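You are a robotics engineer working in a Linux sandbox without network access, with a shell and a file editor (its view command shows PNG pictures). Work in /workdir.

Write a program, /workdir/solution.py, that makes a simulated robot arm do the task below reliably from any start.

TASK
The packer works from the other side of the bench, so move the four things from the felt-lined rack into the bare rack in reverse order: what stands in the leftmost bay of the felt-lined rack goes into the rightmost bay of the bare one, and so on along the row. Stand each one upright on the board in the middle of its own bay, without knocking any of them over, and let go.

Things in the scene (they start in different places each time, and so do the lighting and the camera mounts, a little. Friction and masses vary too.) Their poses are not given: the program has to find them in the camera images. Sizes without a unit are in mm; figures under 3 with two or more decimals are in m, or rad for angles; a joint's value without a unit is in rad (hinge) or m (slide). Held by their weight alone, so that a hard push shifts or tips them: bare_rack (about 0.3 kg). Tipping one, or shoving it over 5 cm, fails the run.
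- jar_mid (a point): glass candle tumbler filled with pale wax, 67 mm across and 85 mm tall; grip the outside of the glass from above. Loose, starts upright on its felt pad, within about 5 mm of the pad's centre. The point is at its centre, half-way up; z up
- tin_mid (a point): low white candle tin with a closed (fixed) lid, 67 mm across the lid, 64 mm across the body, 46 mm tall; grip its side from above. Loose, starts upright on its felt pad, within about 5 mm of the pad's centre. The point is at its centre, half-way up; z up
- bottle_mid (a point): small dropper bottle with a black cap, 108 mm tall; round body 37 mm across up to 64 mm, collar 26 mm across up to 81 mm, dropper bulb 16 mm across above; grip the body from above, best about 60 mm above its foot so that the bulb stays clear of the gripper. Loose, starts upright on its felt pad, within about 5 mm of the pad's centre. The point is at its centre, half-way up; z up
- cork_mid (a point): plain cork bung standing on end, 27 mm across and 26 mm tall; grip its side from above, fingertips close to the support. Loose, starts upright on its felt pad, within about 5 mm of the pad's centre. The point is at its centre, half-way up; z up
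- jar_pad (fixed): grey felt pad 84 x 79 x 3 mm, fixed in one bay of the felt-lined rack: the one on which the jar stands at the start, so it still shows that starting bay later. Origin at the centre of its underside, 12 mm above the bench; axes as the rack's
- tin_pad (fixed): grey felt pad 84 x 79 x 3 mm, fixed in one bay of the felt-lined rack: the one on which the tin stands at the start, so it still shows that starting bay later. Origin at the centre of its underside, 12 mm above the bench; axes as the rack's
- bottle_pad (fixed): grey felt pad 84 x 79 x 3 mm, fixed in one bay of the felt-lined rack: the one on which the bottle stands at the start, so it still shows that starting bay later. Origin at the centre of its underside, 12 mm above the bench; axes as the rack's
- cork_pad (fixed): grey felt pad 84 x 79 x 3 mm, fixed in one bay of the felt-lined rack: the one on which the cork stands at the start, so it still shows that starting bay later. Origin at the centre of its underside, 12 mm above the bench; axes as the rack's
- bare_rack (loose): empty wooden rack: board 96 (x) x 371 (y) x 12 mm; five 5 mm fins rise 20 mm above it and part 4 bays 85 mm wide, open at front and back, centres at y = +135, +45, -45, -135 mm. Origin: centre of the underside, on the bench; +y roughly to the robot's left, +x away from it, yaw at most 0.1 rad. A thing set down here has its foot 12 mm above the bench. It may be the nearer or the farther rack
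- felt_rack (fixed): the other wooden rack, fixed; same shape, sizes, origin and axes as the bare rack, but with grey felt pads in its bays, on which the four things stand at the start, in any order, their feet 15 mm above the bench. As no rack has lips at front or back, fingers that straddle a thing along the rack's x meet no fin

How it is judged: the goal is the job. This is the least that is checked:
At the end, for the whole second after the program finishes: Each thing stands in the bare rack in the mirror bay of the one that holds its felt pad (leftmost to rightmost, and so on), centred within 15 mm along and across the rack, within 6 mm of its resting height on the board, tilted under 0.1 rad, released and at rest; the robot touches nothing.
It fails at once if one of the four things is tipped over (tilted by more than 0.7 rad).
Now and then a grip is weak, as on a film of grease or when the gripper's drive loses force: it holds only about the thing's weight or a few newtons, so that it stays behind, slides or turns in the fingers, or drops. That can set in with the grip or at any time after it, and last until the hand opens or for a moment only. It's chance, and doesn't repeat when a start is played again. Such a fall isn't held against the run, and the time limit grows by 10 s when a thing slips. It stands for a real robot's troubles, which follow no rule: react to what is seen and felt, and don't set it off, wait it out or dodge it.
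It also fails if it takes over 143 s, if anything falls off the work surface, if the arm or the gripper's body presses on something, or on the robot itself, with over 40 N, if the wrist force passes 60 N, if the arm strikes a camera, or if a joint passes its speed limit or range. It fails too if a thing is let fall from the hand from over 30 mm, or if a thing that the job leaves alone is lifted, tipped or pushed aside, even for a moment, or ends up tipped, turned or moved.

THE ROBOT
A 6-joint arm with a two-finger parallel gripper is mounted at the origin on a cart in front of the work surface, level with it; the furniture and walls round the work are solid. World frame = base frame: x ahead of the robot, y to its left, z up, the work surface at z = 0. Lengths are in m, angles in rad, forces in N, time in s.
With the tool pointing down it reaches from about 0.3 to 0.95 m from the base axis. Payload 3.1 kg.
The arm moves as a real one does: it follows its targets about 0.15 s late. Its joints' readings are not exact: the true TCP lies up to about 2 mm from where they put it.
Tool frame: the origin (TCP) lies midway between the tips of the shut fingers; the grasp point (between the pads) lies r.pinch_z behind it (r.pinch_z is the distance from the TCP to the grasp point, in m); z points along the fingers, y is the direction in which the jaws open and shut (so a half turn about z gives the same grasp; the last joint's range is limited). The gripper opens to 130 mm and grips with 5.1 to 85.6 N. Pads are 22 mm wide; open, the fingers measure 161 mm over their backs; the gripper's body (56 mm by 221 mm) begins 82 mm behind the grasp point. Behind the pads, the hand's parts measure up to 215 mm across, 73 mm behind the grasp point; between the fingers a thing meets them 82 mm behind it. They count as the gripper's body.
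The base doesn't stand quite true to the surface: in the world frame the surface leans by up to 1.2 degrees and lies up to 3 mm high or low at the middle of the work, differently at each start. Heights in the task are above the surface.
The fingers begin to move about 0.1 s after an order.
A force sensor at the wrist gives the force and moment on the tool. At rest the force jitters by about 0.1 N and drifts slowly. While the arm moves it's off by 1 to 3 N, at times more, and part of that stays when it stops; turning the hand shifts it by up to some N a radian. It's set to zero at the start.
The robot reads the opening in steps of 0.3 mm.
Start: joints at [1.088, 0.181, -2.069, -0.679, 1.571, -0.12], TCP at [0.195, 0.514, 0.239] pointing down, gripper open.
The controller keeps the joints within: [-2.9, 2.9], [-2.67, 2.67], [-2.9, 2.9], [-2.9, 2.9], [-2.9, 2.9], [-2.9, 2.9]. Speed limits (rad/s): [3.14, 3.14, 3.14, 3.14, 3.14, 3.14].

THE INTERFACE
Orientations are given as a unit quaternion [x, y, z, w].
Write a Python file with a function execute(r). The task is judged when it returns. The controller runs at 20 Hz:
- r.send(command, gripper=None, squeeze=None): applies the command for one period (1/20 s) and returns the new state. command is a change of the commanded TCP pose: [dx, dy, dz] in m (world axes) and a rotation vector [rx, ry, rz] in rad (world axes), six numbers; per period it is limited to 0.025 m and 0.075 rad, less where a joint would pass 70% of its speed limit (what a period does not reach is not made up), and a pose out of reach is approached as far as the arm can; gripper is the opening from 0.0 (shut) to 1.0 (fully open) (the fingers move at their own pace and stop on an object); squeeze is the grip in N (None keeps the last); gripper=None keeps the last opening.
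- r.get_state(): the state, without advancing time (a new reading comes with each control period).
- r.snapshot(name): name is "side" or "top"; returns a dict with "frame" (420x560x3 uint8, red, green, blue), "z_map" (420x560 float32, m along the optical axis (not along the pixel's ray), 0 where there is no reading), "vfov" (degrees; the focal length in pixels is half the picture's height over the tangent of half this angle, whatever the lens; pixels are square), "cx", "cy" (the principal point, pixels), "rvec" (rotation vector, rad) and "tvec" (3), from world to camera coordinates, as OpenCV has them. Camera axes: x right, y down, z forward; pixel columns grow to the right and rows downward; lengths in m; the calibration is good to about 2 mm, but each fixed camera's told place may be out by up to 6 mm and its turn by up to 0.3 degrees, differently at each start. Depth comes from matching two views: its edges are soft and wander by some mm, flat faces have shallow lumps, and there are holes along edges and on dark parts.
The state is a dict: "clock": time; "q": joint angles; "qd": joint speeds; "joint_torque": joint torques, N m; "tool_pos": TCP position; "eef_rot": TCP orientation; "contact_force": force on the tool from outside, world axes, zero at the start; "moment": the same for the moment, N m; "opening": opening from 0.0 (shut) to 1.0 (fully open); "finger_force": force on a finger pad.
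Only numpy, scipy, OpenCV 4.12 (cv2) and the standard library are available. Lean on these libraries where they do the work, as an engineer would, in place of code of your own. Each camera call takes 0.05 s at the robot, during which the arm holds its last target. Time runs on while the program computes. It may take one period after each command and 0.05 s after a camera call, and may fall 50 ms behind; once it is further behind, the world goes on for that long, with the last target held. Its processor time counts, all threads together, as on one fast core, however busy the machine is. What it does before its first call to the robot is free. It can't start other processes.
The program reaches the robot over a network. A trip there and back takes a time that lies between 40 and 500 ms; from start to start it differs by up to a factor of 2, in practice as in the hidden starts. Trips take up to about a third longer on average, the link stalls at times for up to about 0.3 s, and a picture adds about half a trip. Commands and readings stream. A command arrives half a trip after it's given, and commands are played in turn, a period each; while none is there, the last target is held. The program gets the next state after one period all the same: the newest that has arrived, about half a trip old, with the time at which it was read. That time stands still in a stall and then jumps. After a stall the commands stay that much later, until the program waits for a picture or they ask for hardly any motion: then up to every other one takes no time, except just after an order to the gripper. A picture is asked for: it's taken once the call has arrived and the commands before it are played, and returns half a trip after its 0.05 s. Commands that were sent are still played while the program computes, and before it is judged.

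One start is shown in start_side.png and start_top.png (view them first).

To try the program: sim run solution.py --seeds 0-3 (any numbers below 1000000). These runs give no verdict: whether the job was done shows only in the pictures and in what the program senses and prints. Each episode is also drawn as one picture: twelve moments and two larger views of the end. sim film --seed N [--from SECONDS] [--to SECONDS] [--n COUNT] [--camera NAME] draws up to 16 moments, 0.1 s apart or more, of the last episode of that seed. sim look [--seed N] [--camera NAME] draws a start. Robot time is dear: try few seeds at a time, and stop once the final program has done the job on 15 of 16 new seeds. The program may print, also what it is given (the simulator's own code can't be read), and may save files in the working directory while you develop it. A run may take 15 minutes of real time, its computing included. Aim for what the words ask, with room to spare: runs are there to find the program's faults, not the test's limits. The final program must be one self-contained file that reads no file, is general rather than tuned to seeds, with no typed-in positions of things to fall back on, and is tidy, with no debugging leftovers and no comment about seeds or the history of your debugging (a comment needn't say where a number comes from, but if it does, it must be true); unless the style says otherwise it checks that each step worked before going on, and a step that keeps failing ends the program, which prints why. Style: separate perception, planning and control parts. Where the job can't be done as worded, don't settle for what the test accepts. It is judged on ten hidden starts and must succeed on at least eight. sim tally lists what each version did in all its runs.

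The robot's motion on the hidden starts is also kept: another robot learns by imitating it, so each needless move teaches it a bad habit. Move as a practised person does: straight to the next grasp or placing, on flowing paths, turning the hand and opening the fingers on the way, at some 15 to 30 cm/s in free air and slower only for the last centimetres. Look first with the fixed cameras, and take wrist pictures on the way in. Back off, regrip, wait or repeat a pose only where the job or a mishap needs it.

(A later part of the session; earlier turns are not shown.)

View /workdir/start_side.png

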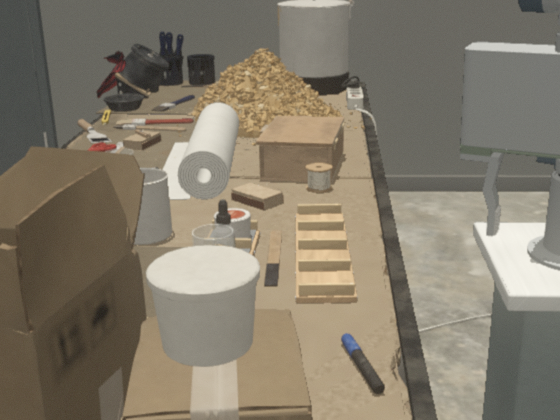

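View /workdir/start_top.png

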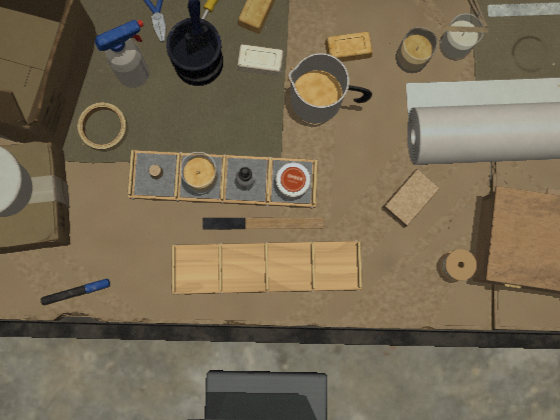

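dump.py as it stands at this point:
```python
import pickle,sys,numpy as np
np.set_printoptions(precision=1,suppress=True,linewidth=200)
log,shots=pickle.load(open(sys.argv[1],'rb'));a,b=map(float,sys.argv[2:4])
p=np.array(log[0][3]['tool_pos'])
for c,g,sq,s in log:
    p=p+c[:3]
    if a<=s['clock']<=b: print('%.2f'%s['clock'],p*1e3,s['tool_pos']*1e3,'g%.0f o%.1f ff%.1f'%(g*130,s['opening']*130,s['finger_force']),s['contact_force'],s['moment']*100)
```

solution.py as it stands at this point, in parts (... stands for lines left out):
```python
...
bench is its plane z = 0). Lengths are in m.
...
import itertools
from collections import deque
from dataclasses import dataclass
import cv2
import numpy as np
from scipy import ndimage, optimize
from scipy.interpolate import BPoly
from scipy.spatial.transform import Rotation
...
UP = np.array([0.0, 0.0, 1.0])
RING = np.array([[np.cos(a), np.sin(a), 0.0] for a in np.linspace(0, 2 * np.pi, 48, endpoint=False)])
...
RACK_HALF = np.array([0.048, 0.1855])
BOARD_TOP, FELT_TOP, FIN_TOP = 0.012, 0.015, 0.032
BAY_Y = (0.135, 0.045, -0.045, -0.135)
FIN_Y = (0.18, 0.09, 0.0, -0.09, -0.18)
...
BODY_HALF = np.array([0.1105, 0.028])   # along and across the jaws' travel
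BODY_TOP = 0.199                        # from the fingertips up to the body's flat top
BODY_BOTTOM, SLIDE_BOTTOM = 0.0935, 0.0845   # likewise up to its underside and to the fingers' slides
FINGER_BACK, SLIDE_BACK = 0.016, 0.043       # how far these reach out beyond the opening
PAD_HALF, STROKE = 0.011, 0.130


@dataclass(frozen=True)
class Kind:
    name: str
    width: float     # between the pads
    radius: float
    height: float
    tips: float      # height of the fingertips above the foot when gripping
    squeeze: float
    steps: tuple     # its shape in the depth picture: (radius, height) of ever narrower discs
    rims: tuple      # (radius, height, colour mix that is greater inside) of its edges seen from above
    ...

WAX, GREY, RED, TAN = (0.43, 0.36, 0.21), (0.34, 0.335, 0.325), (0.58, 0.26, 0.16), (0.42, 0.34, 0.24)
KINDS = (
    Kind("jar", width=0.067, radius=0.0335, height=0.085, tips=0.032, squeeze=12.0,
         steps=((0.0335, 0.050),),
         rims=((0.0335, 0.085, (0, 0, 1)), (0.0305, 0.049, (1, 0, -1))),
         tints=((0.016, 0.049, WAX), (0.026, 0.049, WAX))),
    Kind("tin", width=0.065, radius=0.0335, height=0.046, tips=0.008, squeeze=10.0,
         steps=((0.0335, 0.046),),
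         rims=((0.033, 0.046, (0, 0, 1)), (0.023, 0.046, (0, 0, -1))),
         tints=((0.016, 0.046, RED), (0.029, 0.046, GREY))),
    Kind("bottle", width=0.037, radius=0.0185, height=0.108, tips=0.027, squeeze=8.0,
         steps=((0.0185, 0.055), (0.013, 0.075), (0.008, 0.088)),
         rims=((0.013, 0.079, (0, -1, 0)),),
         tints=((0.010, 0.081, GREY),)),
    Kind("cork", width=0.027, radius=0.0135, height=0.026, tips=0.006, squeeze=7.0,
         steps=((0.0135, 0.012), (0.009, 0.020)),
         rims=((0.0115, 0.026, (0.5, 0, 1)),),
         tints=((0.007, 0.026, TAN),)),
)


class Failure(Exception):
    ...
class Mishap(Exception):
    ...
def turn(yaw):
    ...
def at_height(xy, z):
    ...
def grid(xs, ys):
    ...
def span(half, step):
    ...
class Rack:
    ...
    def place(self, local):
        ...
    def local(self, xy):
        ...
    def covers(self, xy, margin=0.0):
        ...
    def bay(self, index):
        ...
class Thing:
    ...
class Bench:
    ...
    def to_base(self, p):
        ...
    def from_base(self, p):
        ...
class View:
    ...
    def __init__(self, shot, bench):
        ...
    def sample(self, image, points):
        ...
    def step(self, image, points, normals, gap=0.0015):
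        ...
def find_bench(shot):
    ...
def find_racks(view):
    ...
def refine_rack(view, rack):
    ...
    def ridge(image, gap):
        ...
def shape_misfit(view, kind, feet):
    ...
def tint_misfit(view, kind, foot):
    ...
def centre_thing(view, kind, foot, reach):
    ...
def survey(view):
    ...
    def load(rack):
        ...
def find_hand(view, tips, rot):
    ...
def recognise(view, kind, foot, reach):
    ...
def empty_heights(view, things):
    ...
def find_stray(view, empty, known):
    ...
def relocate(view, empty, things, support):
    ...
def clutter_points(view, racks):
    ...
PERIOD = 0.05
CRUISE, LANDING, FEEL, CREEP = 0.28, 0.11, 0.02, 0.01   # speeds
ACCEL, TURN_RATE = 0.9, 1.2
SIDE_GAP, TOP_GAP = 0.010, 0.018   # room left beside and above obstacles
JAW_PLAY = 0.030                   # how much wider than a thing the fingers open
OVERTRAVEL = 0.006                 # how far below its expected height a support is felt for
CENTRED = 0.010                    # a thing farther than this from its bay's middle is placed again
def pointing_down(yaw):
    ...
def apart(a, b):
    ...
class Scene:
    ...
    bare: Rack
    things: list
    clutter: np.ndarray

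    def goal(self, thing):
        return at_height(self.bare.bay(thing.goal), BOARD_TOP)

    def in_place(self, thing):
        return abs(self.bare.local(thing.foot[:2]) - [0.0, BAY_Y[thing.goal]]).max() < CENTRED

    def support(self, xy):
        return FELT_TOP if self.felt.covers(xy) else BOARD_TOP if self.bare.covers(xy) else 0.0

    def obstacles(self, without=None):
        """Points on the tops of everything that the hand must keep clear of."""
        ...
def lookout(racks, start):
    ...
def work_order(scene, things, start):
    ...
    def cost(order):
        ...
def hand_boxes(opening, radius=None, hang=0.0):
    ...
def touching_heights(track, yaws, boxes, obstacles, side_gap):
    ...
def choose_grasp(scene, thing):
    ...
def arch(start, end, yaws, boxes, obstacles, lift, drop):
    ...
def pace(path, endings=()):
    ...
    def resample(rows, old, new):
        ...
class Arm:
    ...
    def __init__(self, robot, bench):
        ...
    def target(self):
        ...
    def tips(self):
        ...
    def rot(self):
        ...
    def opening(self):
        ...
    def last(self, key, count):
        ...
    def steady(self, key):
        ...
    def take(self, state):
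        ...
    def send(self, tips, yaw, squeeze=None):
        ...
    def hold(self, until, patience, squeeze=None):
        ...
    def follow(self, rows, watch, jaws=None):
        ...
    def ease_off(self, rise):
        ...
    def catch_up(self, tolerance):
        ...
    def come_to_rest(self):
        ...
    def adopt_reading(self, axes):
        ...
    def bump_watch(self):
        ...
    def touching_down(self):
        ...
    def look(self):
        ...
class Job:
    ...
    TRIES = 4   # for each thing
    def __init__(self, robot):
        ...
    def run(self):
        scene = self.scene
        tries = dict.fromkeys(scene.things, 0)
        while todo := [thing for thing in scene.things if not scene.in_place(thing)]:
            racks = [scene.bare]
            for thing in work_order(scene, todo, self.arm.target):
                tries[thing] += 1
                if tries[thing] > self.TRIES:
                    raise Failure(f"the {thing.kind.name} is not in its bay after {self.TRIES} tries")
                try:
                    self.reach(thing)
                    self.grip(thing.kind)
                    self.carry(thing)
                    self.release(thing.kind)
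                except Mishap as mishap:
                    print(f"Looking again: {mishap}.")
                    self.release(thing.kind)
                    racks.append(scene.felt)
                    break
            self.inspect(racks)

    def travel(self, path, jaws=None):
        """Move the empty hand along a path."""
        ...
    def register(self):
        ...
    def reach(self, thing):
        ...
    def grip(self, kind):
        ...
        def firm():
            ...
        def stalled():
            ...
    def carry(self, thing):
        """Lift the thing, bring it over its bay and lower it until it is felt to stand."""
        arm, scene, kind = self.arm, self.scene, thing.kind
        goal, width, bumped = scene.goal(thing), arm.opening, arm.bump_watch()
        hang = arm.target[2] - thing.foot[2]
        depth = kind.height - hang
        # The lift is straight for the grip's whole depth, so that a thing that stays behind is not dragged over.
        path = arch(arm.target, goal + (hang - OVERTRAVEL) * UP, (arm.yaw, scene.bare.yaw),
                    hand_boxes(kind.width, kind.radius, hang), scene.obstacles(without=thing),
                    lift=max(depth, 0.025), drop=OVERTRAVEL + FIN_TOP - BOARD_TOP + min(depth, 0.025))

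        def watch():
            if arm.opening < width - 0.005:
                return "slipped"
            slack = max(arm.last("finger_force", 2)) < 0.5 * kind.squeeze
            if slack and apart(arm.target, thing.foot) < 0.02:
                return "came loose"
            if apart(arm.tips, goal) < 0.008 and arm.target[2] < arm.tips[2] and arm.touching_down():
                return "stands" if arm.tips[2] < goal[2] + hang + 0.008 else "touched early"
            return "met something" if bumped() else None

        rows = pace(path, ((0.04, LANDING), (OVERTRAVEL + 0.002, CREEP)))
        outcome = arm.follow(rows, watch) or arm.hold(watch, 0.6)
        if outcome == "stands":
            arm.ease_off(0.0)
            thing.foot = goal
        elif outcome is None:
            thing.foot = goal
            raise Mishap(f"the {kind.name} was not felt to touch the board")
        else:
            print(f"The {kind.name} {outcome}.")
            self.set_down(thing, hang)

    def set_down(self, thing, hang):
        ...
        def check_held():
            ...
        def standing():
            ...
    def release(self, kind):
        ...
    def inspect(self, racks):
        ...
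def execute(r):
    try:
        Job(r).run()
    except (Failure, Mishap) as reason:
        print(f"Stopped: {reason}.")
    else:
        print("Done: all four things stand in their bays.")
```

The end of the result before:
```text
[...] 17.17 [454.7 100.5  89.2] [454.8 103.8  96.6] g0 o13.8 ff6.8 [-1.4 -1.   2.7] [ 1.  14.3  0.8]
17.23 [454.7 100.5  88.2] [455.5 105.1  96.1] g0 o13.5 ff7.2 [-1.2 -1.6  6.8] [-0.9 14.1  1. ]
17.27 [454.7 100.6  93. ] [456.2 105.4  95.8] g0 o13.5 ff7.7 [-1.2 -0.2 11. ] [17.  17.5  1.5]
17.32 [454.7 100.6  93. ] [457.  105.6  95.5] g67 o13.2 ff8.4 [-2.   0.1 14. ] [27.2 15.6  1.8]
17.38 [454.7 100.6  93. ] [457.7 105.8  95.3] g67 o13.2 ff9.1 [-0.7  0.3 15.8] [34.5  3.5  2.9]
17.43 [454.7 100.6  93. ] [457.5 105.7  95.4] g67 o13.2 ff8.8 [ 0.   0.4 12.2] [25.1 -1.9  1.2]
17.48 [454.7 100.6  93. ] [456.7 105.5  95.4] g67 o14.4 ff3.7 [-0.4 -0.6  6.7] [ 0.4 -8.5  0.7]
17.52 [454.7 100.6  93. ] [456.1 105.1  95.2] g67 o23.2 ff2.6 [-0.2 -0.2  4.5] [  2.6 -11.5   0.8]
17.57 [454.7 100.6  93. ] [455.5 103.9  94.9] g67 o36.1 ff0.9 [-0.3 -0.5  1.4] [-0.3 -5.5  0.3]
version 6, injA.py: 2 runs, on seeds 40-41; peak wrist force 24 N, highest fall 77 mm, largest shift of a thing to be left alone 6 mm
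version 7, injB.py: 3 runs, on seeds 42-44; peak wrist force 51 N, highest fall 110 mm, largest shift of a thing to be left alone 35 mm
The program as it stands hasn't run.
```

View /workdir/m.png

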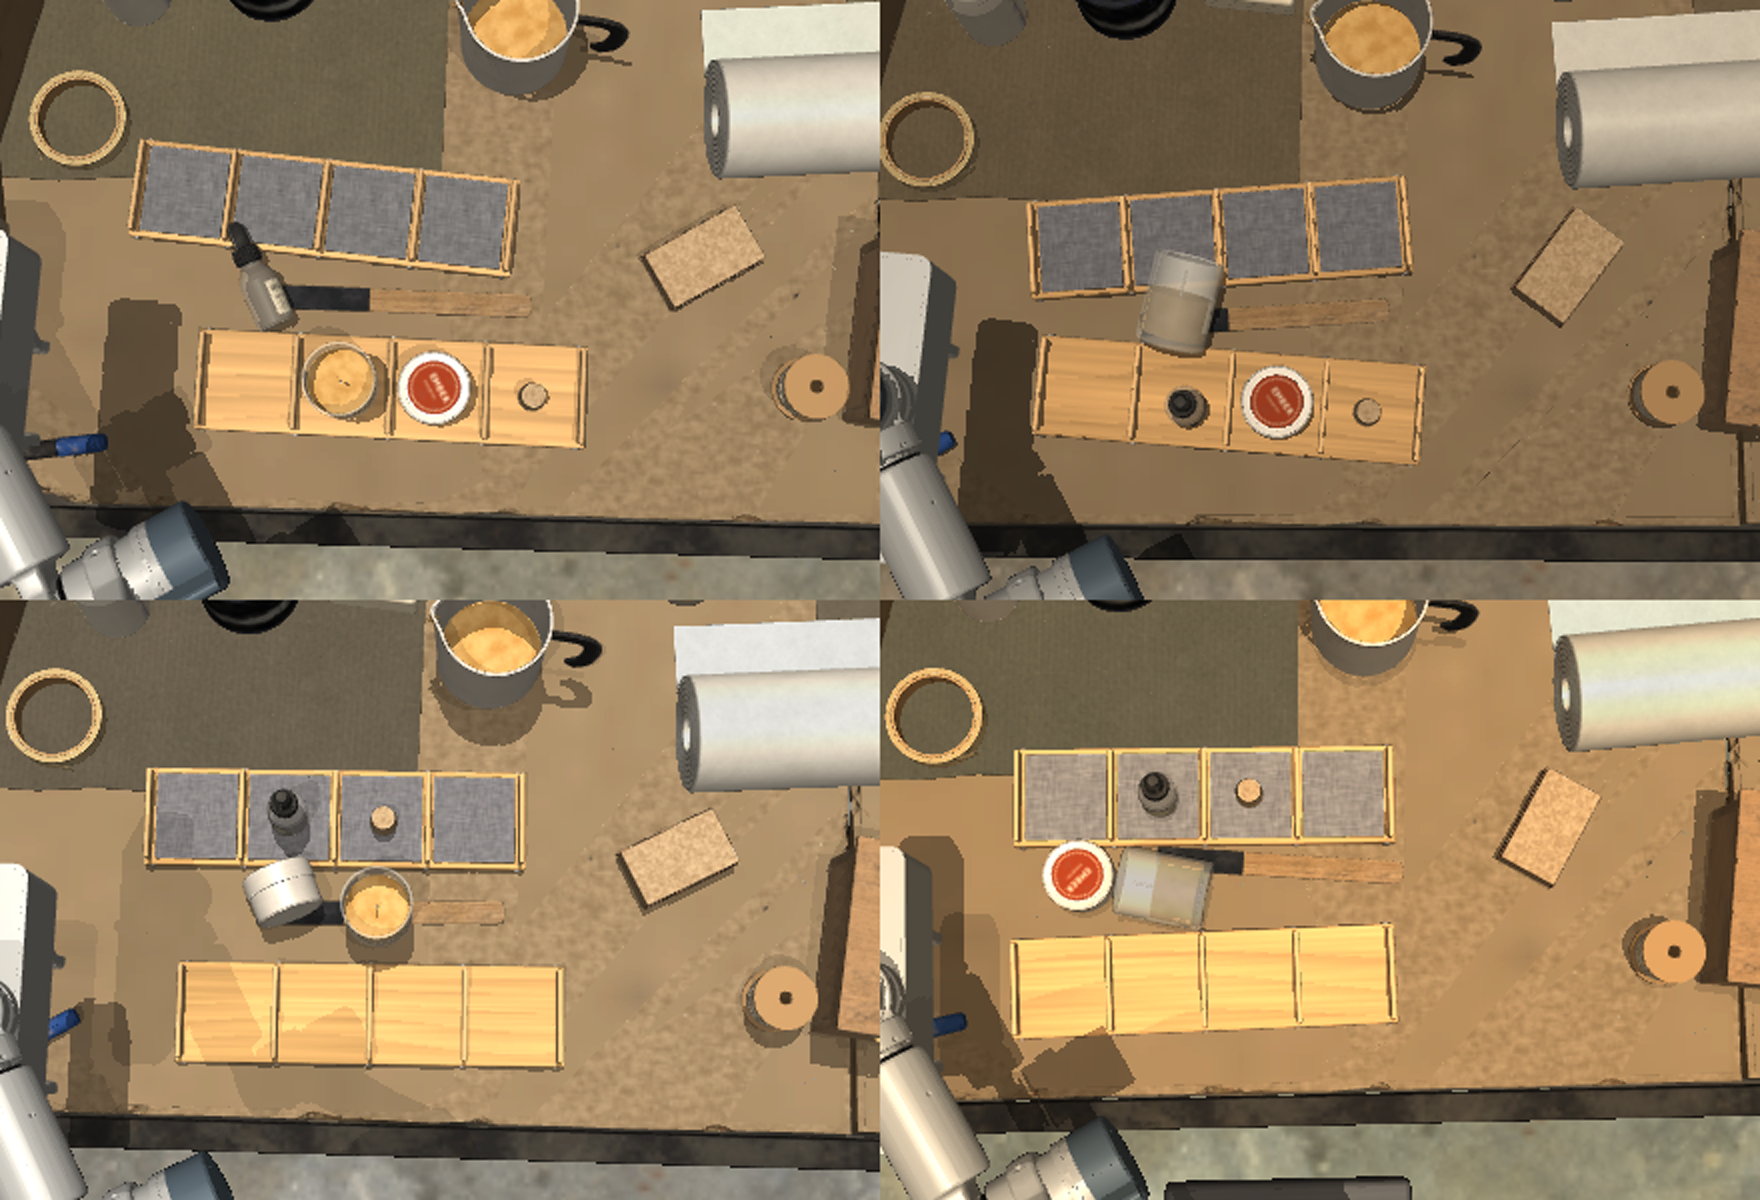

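```bash
cd /workdir; python3 - <<'E'
s=open('p0.py').read()
s=s.replace('"cork", width=0.027','"cork", width=0.024').replace('"tin", width=0.065','"tin", width=0.066').replace("    width: float     # between the pads","    width: float     # the opening when it is gripped")
open('p0.py','w').write(s)
s=open('p1.py').read()
s=s.replace('''    def in_place(self, thing):
        return abs(self.bare.local(thing.foot[:2]) - [0.0, BAY_Y[thing.goal]]).max() < CENTRED
''','''    def off_centre(self, thing):
        """The greater of its distances from its bay's middle, along and across the rack."""
        return abs(self.bare.local(thing.foot[:2]) - [0.0, BAY_Y[thing.goal]]).max()
''')
open('p1.py','w').write(s)
s=open('p2.py').read()
s=s.replace("if not scene.in_place(thing)]","if scene.off_centre(thing) > CENTRED]")
s=s.replace("scene.goal(thing), arm.opening, arm","scene.goal(thing), min(arm.opening, kind.width), arm")
s=s.replace('''            self.inspect(racks)
''','''            self.inspect(racks)
        worst = max(map(scene.off_centre, scene.things))
        print(f"Done: all four things are seen standing within {1000 * worst:.1f} mm of their bays' middles.")
''').replace('''    else:
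        print("Done: all four things stand in their bays.")
''','')
open('p2.py','w').write(s)
E
cat p0.py p1.py p2.py > solution.py
(cat solution.py harness.py; echo "PLAN={'tin':(22,8,.004)}"; cat inject.py) > injA.py
(cat solution.py harness.py; echo "PLAN={'jar':(24,8,.004)}"; cat inject.py) > injB.py
sim run injA.py --seeds 43; sim run injB.py --seeds 42; sim tally | tail -3
python3 - <<'E'
import pickle,numpy as np,cv2
log,_=pickle.load(open('/workdir/runs/1799222976.954.pkl','rb'))
t=np.array([l[3]['clock'] for l in log]);p=np.array([l[3]['tool_pos'] for l in log]);v=np.array([np.linalg.norm(l[0][:3])*20 for l in log]);o=np.array([l[3]['opening'] for l in log])
im=np.full((900,1600,3),255,'u1')
for y,c in((v*1000,(0,0,255)),(p[:,2]*1500,(255,0,0)),(o*200,(0,150,0))): cv2.polylines(im,[np.c_[t*60,400-y].astype('i4')],0,c)
cv2.polylines(im,[np.c_[800-p[:,1]*1400,880-p[:,2]*1800].astype('i4')],0,(0,0,0));cv2.polylines(im,[np.c_[900+p[:,0]*1000,880-p[:,2]*1800].astype('i4')],0,(120,0,120))
cv2.imwrite('/workdir/m.png',im)
E
```

View /workdir/m.png

```text
seed 43: ran (9.97 s, 0.33 s of it while the program computed)
  peaks (forces smoothed over 0.04 s; joint_speed as a share of its limit): {'wrist_N': 4.87, 'joint_speed': 0.22}
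  printed:
      off [-2.   1.   3.4]
      tin t=4.3 grip 65.7 ff 10.0 The tin slipped.
    -> t=6.7 [  6.5  11.2 101.3] [-0.2  0.3 -0. ]
    Looking again: the tin is not in the hand.
      errors [('jar', [181.2, -269.3]), ('tin', [181.1, 267.4]), ('bottle', [173.6, 86.7]), ('cork', [176.7, -88.6])]
    Stopped: the tin has fallen over.
    /workdir/runs/1799223254.207.pkl
seed 43 drawn, picture: /workdir/pics/film_38_43.png
1 run
seed 42: ran (40.35 s, 0.47 s of it while the program computed)
  peaks (forces smoothed over 0.04 s; joint_speed as a share of its limit): {'wrist_N': 17.33, 'joint_speed': 0.38}
  printed:
      off [ 4.  -5.  -4.1]
      jar t=4.3 grip 66.3 ff 12.0 The jar slipped.
    -> t=7.0 [ 8.6 16.2 95.9] [ 0.1  0.5 -0.1]
    Looking again: the jar is not in the hand.
      errors [('jar', [99.2, 131.5]), ('tin', [190.5, -234.3]), ('bottle', [187.8, 126.7]), ('cork', [185.0, -54.2])]
      tin t=11.1 grip 66.0 ff 10.0 -> t=13.6 [ 0.4 -0.5  1.2] [-2.8 -1.2 10.5]
      bottle t=16.4 grip 36.3 ff 8.0 The bottle slipped.
    -> t=17.7 [180.8 124.3  92.6] [ 0.   0.4 -0.5]
    Looking again: the bottle is not in the hand.
      errors [('jar', [101.2, 131.8]), ('tin', [-1.0, 1.0]), ('bottle', [182.8, 126.1]), ('cork', [185.0, -54.2])]
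      bottle t=22.4 grip 36.3 ff 8.0 The bottle touched early.
    -> t=26.8 [ 1.1 -0.6  2.9] [-4.2  1.  17.4]
      cork t=29.9 grip 24.0 ff 7.0 -> t=32.1 [1.  0.1 0.5] [-4.3  0.3 14. ]
      jar t=34.5 grip 66.0 ff 12.0 -> t=37.1 [ 0.1 -1.5 -1.5] [-1.9  0.8  8. ]
      errors [('jar', [-2.4, -3.0]), ('tin', [-1.0, 1.0]), ('bottle', [-3.0, 2.7]), ('cork', [-2.0, 1.0])]
    Done: all four things are seen standing within 3.0 mm of their bays' middles.
    /workdir/runs/1799223360.219.pkl
seed 42 drawn, picture: /workdir/pics/film_39_42.png
1 run
version 8, injA.py: 1 runs, on seeds 43; peak wrist force 5 N, highest fall 110 mm, largest shift of a thing to be left alone 34 mm
version 9, injB.py: 1 runs, on seeds 42; peak wrist force 17 N, highest fall 90 mm, largest shift of a thing to be left alone 0 mm
The program as it stands hasn't run.
```

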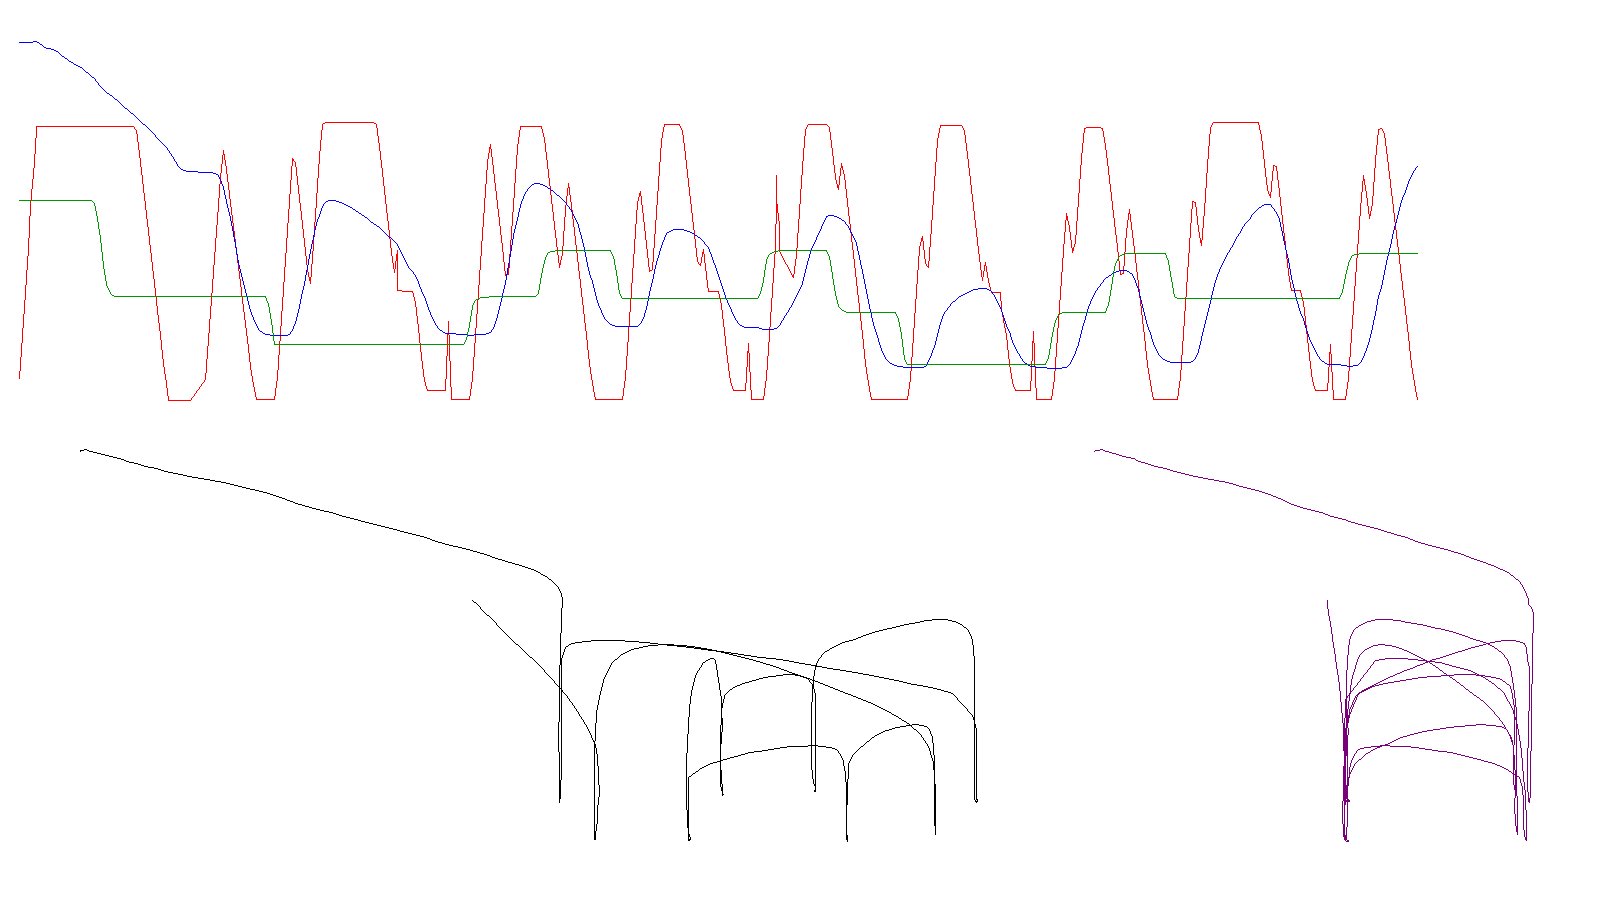

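```bash
cd /workdir; python3 dump.py runs/1799223360.219.pkl 16.3 17.3; echo; python3 dump.py runs/1799223360.219.pkl 22.3 25.2;  python3 -c "
import cv2,numpy as np
im=[cv2.imread(f'pics/film_{s}.png')[675:,:600][80:380,100:540] for s in ('38_43','39_42')]
cv2.imwrite('m.png',cv2.resize(np.hstack(im),None,fx=2,fy=2,interpolation=2))"
```

View /workdir/m.png

```text
16.43 [619.1 110.7  45. ] [621.1 111.2  46.2] g0 o36.3 ff8.0 [-1.1  0.1  2.9] [-3.  33.4  1.3]
16.48 [619.1 110.7  46.1] [621.1 111.2  46.1] g0 o36.3 ff8.0 [0.1 0.3 1.2] [ 0.6 -3.3  1.1]
16.53 [619.1 110.7  49.4] [621.  111.1  45.9] g0 o36.3 ff8.0 [0.7 0.3 0.3] [-0.4 -7.9 -0.1]
16.58 [619.1 110.6  55. ] [620.9 111.1  45.7] g0 o36.3 ff8.0 [0.5 0.3 0.3] [-1.2 -7.3  0.2]
16.63 [619.  110.5  62.7] [620.9 111.   45.7] g0 o36.3 ff8.0 [0.2 0.3 0.6] [-0.2 -6.3  1.3]
16.68 [619.  110.4  72.7] [620.8 111.   45.6] g0 o36.3 ff8.0 [0.4 0.6 0.5] [-0.8 -7.4  0.8]
16.73 [618.9 110.2  84.9] [620.8 111.   45.6] g0 o36.3 ff8.0 [0.3 0.5 0.6] [-1.3 -7.   0.7]
16.78 [618.8 110.1  97.1] [620.8 111.   45.6] g0 o36.3 ff8.0 [0.5 0.3 0.4] [-1.1 -8.5  0.9]
16.83 [618.7 109.9 107.9] [620.2 110.9  45.9] g0 o36.3 ff8.0 [-0.1 -0.  -1.8] [-1.9  0.3  0.2]
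16.88 [618.7 109.8 117.5] [619.3 110.7  48.2] g0 o36.1 ff8.0 [-0.   0.6 -1.9] [-0.3  2.5  0.6]
16.93 [618.6 109.7 125.7] [618.3 110.5  52.5] g0 o36.1 ff8.0 [-0.9  0.3 -1.2] [-2.4  2.3  1.7]
16.98 [617.8 109.1 132.4] [617.8 110.4  59.3] g0 o35.8 ff8.0 [-1.   0.3 -1.9] [-2.2 -0.8  1.3]
17.03 [614.  106.5 136.6] [618.2 110.3  68.8] g0 o30.2 ff8.6 [-2.8 -0.4  4.9] [-3.6 44.1  2.1]
17.07 [614.  106.5 136.6] [619.1 110.3  78.3] g0 o24.9 ff8.0 [ 1.3 -0.1 -0.4] [ -2.3 -23.5  -0.1]
17.13 [614.  106.5 136.6] [618.8 110.2  90.4] g0 o24.6 ff8.0 [-1.2  0.3  1.2] [-3.   8.2  2.2]
17.18 [614.  106.5 136.6] [619.  109.9 101. ] g0 o16.1 ff2.4 [0.3 0.8 0.4] [-2.6 -3.4  0.5]
17.23 [614.  106.5 136.6] [619.  109.7 110.7] g0 o15.2 ff8.0 [0.  0.3 1.2] [ 0.4 -1.8  1.1]
17.28 [614.  106.5 136.6] [618.7 109.5 119.3] g0 o12.3 ff6.9 [-0.3  0.3  2.7] [-1.3 -2.3  1.5]

22.33 [614.4 109.9  45. ] [616.6 110.8  46.6] g0 o56.9 ff0.0 [-0.1  0.3 -0.3] [-1.6  1.7  0.9]
22.37 [614.4 109.9  45. ] [616.5 110.7  46.4] g0 o48.4 ff0.0 [-0.1  0.4 -0.4] [-2.3  1.3  1.5]
22.43 [614.4 109.9  45. ] [616.6 110.5  46.3] g0 o36.3 ff8.0 [-0.4  0.3  1.2] [-0.4  1.5  2.1]
22.48 [614.4 109.9  46.1] [616.6 110.5  46.3] g0 o36.3 ff8.0 [-0.5  0.6  1.7] [-1.4 10.   0.9]
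22.53 [614.4 109.9  49.4] [616.6 110.5  46.3] g0 o36.3 ff8.0 [-0.5  0.5  2. ] [-2.2  9.9  2.1]
22.58 [614.3 109.8  54.9] [616.6 110.5  46.3] g0 o36.3 ff8.0 [-0.3  0.2  2.1] [-1.1  7.7  1.3]
22.63 [614.3 109.7  62.6] [616.6 110.4  46.3] g0 o36.3 ff8.0 [-0.3  0.5  2.2] [-1.8  9.4  2. ]
22.68 [614.2 109.6  72.4] [616.2 110.4  46.5] g0 o36.3 ff8.0 [ 0.1  0.4 -1.5] [-1.3 -5.1  0.6]
22.73 [614.1 109.4  84.5] [615.2 110.1  47.4] g0 o36.3 ff8.0 [ 0.7  0.1 -2.6] [-2.6 -0.8  0.1]
22.78 [614.1 109.3  96.7] [613.9 109.8  51.7] g0 o36.3 ff8.0 [ 1.2  0.4 -2.4] [-2.  -2.6 -0.2]
22.83 [614.  109.1 107.5] [613.  109.6  57.8] g0 o36.3 ff8.0 [-0.1 -0.5 -3. ] [-3.7  4.8  1.2]
22.88 [613.9 109.  117. ] [613.  109.4  66.3] g0 o36.3 ff8.0 [ 0.8 -0.2 -1.9] [-2.1  0.6  0.3]
22.92 [613.9 108.9 125.3] [613.1 109.4  73.1] g0 o36.3 ff8.0 [ 0.4  0.4 -1.7] [-1.9  1.   0.9]
22.98 [613.2 108.4 132.1] [613.7 109.2  87.7] g0 o36.3 ff8.0 [ 0.4 -0.5 -0.5] [-2.2  1.3  1.3]
22.98 [609.6 105.8 136.4] [613.7 109.2  87.7] g0 o36.3 ff8.0 [ 0.4 -0.5 -0.5] [-2.2  1.3  1.3]
22.98 [603.3 101.4 138.7] [613.7 109.2  87.7] g0 o36.3 ff8.0 [ 0.4 -0.5 -0.5] [-2.2  1.3  1.3]
22.98 [595.   95.6 140.1] [613.7 109.2  87.7] g0 o36.3 ff8.0 [ 0.4 -0.5 -0.5] [-2.2  1.3  1.3]
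23.18 [584.8  88.4 140.8] [614.2 108.7 123.7] g0 o36.3 ff8.0 [-0.5  0.2  0.4] [-3.2 -0.1  2.4]
23.23 [573.5  80.5 141. ] [614.1 108.6 126.8] g0 o36.3 ff8.0 [ 0.7  0.2 -0.2] [-3.  -0.6 -0.2]
23.28 [562.2  72.6 140.9] [612.8 108.4 129.5] g0 o36.3 ff8.0 [-0.3  0.4 -3. ] [-1.4  9.4  0.9]
23.33 [550.9  64.6 140.5] [611.9 107.3 133.3] g0 o36.3 ff7.9 [2.1 2.  0.4] [ 12.6 -12.7   0.4]
23.38 [539.6  56.7 139.9] [608.5 104.1 136.8] g0 o36.1 ff8.0 [1.5 2.1 0.7] [  8.3 -18.6   0.9]
23.43 [528.3  48.8 139.2] [601.5  99.5 138.2] g0 o36.1 ff8.0 [ 1.8  1.2 -0.6] [ 5.6 -6.7 -1.1]
23.48 [517.   40.9 138.2] [593.   93.6 139.3] g0 o36.1 ff8.0 [ 0.3  1.5 -2.1] [ 2.4 -4.5  0.2]
23.53 [505.7  33.  137.1] [583.6  86.8 140.2] g0 o36.1 ff8.0 [-0.4  1.3 -1.1] [ 0.5 -4.6  1.1]
23.57 [494.4  25.1 135.7] [575.1  80.6 140.6] g0 o36.1 ff8.0 [ 0.2  0.1 -1.4] [-0.2 -1.8  1. ]
23.62 [483.2  17.2 133.9] [564.4  72.9 140.6] g0 o36.1 ff8.0 [ 0.6  0.7 -0.5] [-1.2 -0.6  1.4]
23.68 [472.    9.4 131.7] [553.4  65.1 140.4] g0 o36.1 ff8.0 [ 0.1 -0.2 -0.7] [-2.4 -0.6  0.7]
23.73 [461.1   1.7 128.8] [540.4  55.8 139.8] g0 o36.1 ff8.0 [-0.3  0.3 -0.5] [-2.6  0.4  0.4]
23.78 [451.4  -5.1 125.1] [529.2  47.9 139.1] g0 o36.1 ff8.0 [ 0.1 -0.1 -0.9] [-2.7  0.4  0. ]
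23.83 [443.2 -10.8 120.2] [518.   39.9 138.1] g0 o36.1 ff8.0 [ 0.7  0.9 -0.8] [-1.9  0.9  0.5]
23.88 [437.1 -15.  113.8] [508.6  33.2 137.2] g0 o36.1 ff8.0 [ 0.5 -0.2  0.5] [-1.3  1.6  0.2]
23.93 [433.6 -17.4 105.6] [495.5  23.8 135.4] g0 o36.1 ff8.0 [ 1.6  0.2 -0.3] [-3.3  1.2  0.2]
23.98 [432.2 -18.2  95.6] [486.3  17.  133.9] g0 o36.1 ff8.0 [ 1.3  0.2 -0.1] [-2.7  2.4  0.4]
24.03 [432.1 -18.2  86.8] [473.5   7.4 131. ] g0 o36.1 ff8.0 [-0.9  0.2  0. ] [-0.7  3.6  0.8]
24.08 [432.2 -18.1  79.2] [463.4   0.1 127.8] g0 o36.1 ff8.0 [-1.4 -0.8 -0.6] [-20.3   9.9   2. ]
24.12 [432.2 -18.1  72.9] [455.8  -5.3 124.5] g0 o36.1 ff8.0 [-1.2  0.2 -1.9] [-2.8 10.3  0.9]
24.18 [432.2 -18.   67.5] [447.6 -11.9 119.1] g0 o36.1 ff8.0 [-1.8  0.2  0.1] [-8.4 11.7  1.9]
24.23 [432.3 -17.9  62.1] [442.4 -16.  112.5] g0 o36.1 ff8.0 [-1.8 -2.5 -0.8] [-27.2  13.4   0.6]
24.28 [432.3 -17.9  56.6] [438.8 -18.1 104.5] g0 o36.1 ff8.0 [-0.7  1.3 -0.5] [-4.4  9.7  0.4]
24.32 [432.3 -17.8  51.2] [437.  -19.3  97.6] g0 o36.1 ff8.0 [-0.2 -0.3 -0.6] [-7.8  7.9  1. ]
24.38 [432.4 -17.7  46.5] [435.5 -20.1  88.3] g0 o36.1 ff8.0 [-0.8 -0.3 -1.2] [-4.   4.3  0.7]
24.43 [432.4 -17.7  43. ] [434.8 -20.4  81.3] g0 o36.1 ff8.0 [-0.  -0.7 -1.3] [-1.6  3.1  0.8]
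24.48 [432.4 -17.7  41. ] [434.6 -20.5  76. ] g0 o36.1 ff8.0 [ 0.3  0.1 -1.4] [-1.8  1.4  0.6]
24.52 [432.4 -17.6  40. ] [434.5 -20.5  70. ] g0 o36.1 ff8.0 [-0.   0.6 -1.4] [-2.3  1.4  0.6]
24.57 [432.4 -17.6  39.5] [434.5 -20.4  65.3] g0 o36.1 ff8.0 [ 0.4  0.1 -1. ] [-4.1  0.7 -0.2]
24.62 [432.4 -17.6  39. ] [434.5 -20.1  58.9] g0 o36.1 ff8.0 [ 0.7  0.5 -1.3] [-2.1  0.2  0.1]
24.68 [432.4 -17.6  38.5] [434.5 -19.5  53. ] g0 o36.1 ff8.1 [-6.6  1.1 12.6] [ 31.3 136.1   2.7]
24.73 [432.3 -17.9  58.5] [436.  -19.4  50.5] g0 o36.1 ff8.1 [-3.6  1.8 17.3] [16.5 91.9  2.5]
24.77 [432.3 -17.9  59.7] [436.2 -19.7  48.1] g0 o36.1 ff8.1 [-3.8  1.1 15.9] [16.8 96.9  3.2]
24.83 [432.3 -17.9  59.7] [436.2 -19.7  45.7] g0 o36.1 ff8.1 [-4.4  0.5 16.2] [ -1.6 104.    3.7]
24.88 [432.3 -17.9  59.7] [436.2 -19.7  44.4] g0 o36.3 ff8.1 [-4.9  0.4 16.7] [  1.6 107.7   4.3]
24.93 [432.3 -17.9  59.7] [436.2 -19.7  43.5] g0 o36.3 ff8.1 [-2.9  0.7 14.4] [-1.3 68.3  3.3]
24.98 [432.3 -17.9  59.7] [434.2 -19.1  44.2] g0 o36.3 ff8.0 [-1.1  0.9 -5.7] [ 1.4 11.9  0.7]
25.03 [432.3 -17.9  59.7] [432.7 -20.3  49.2] g0 o36.3 ff8.0 [-2.5 -5.1 -1.4] [-67.3  21.4   3.4]
25.07 [432.3 -17.9  59.7] [433.3 -19.6  52.8] g0 o36.3 ff8.0 [-0.2  0.2 -0.7] [-1.1 -2.1  1.4]
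25.12 [432.3 -17.9  59.7] [433.4 -18.8  56.7] g0 o36.3 ff8.0 [ 0.2  0.1 -0.4] [-3.5  1.   0. ]
25.18 [432.3 -17.9  59.7] [433.4 -18.2  58.5] g0 o36.3 ff8.0 [-0.1 -0.1 -1. ] [-2.3  0.3 -0.2]
```

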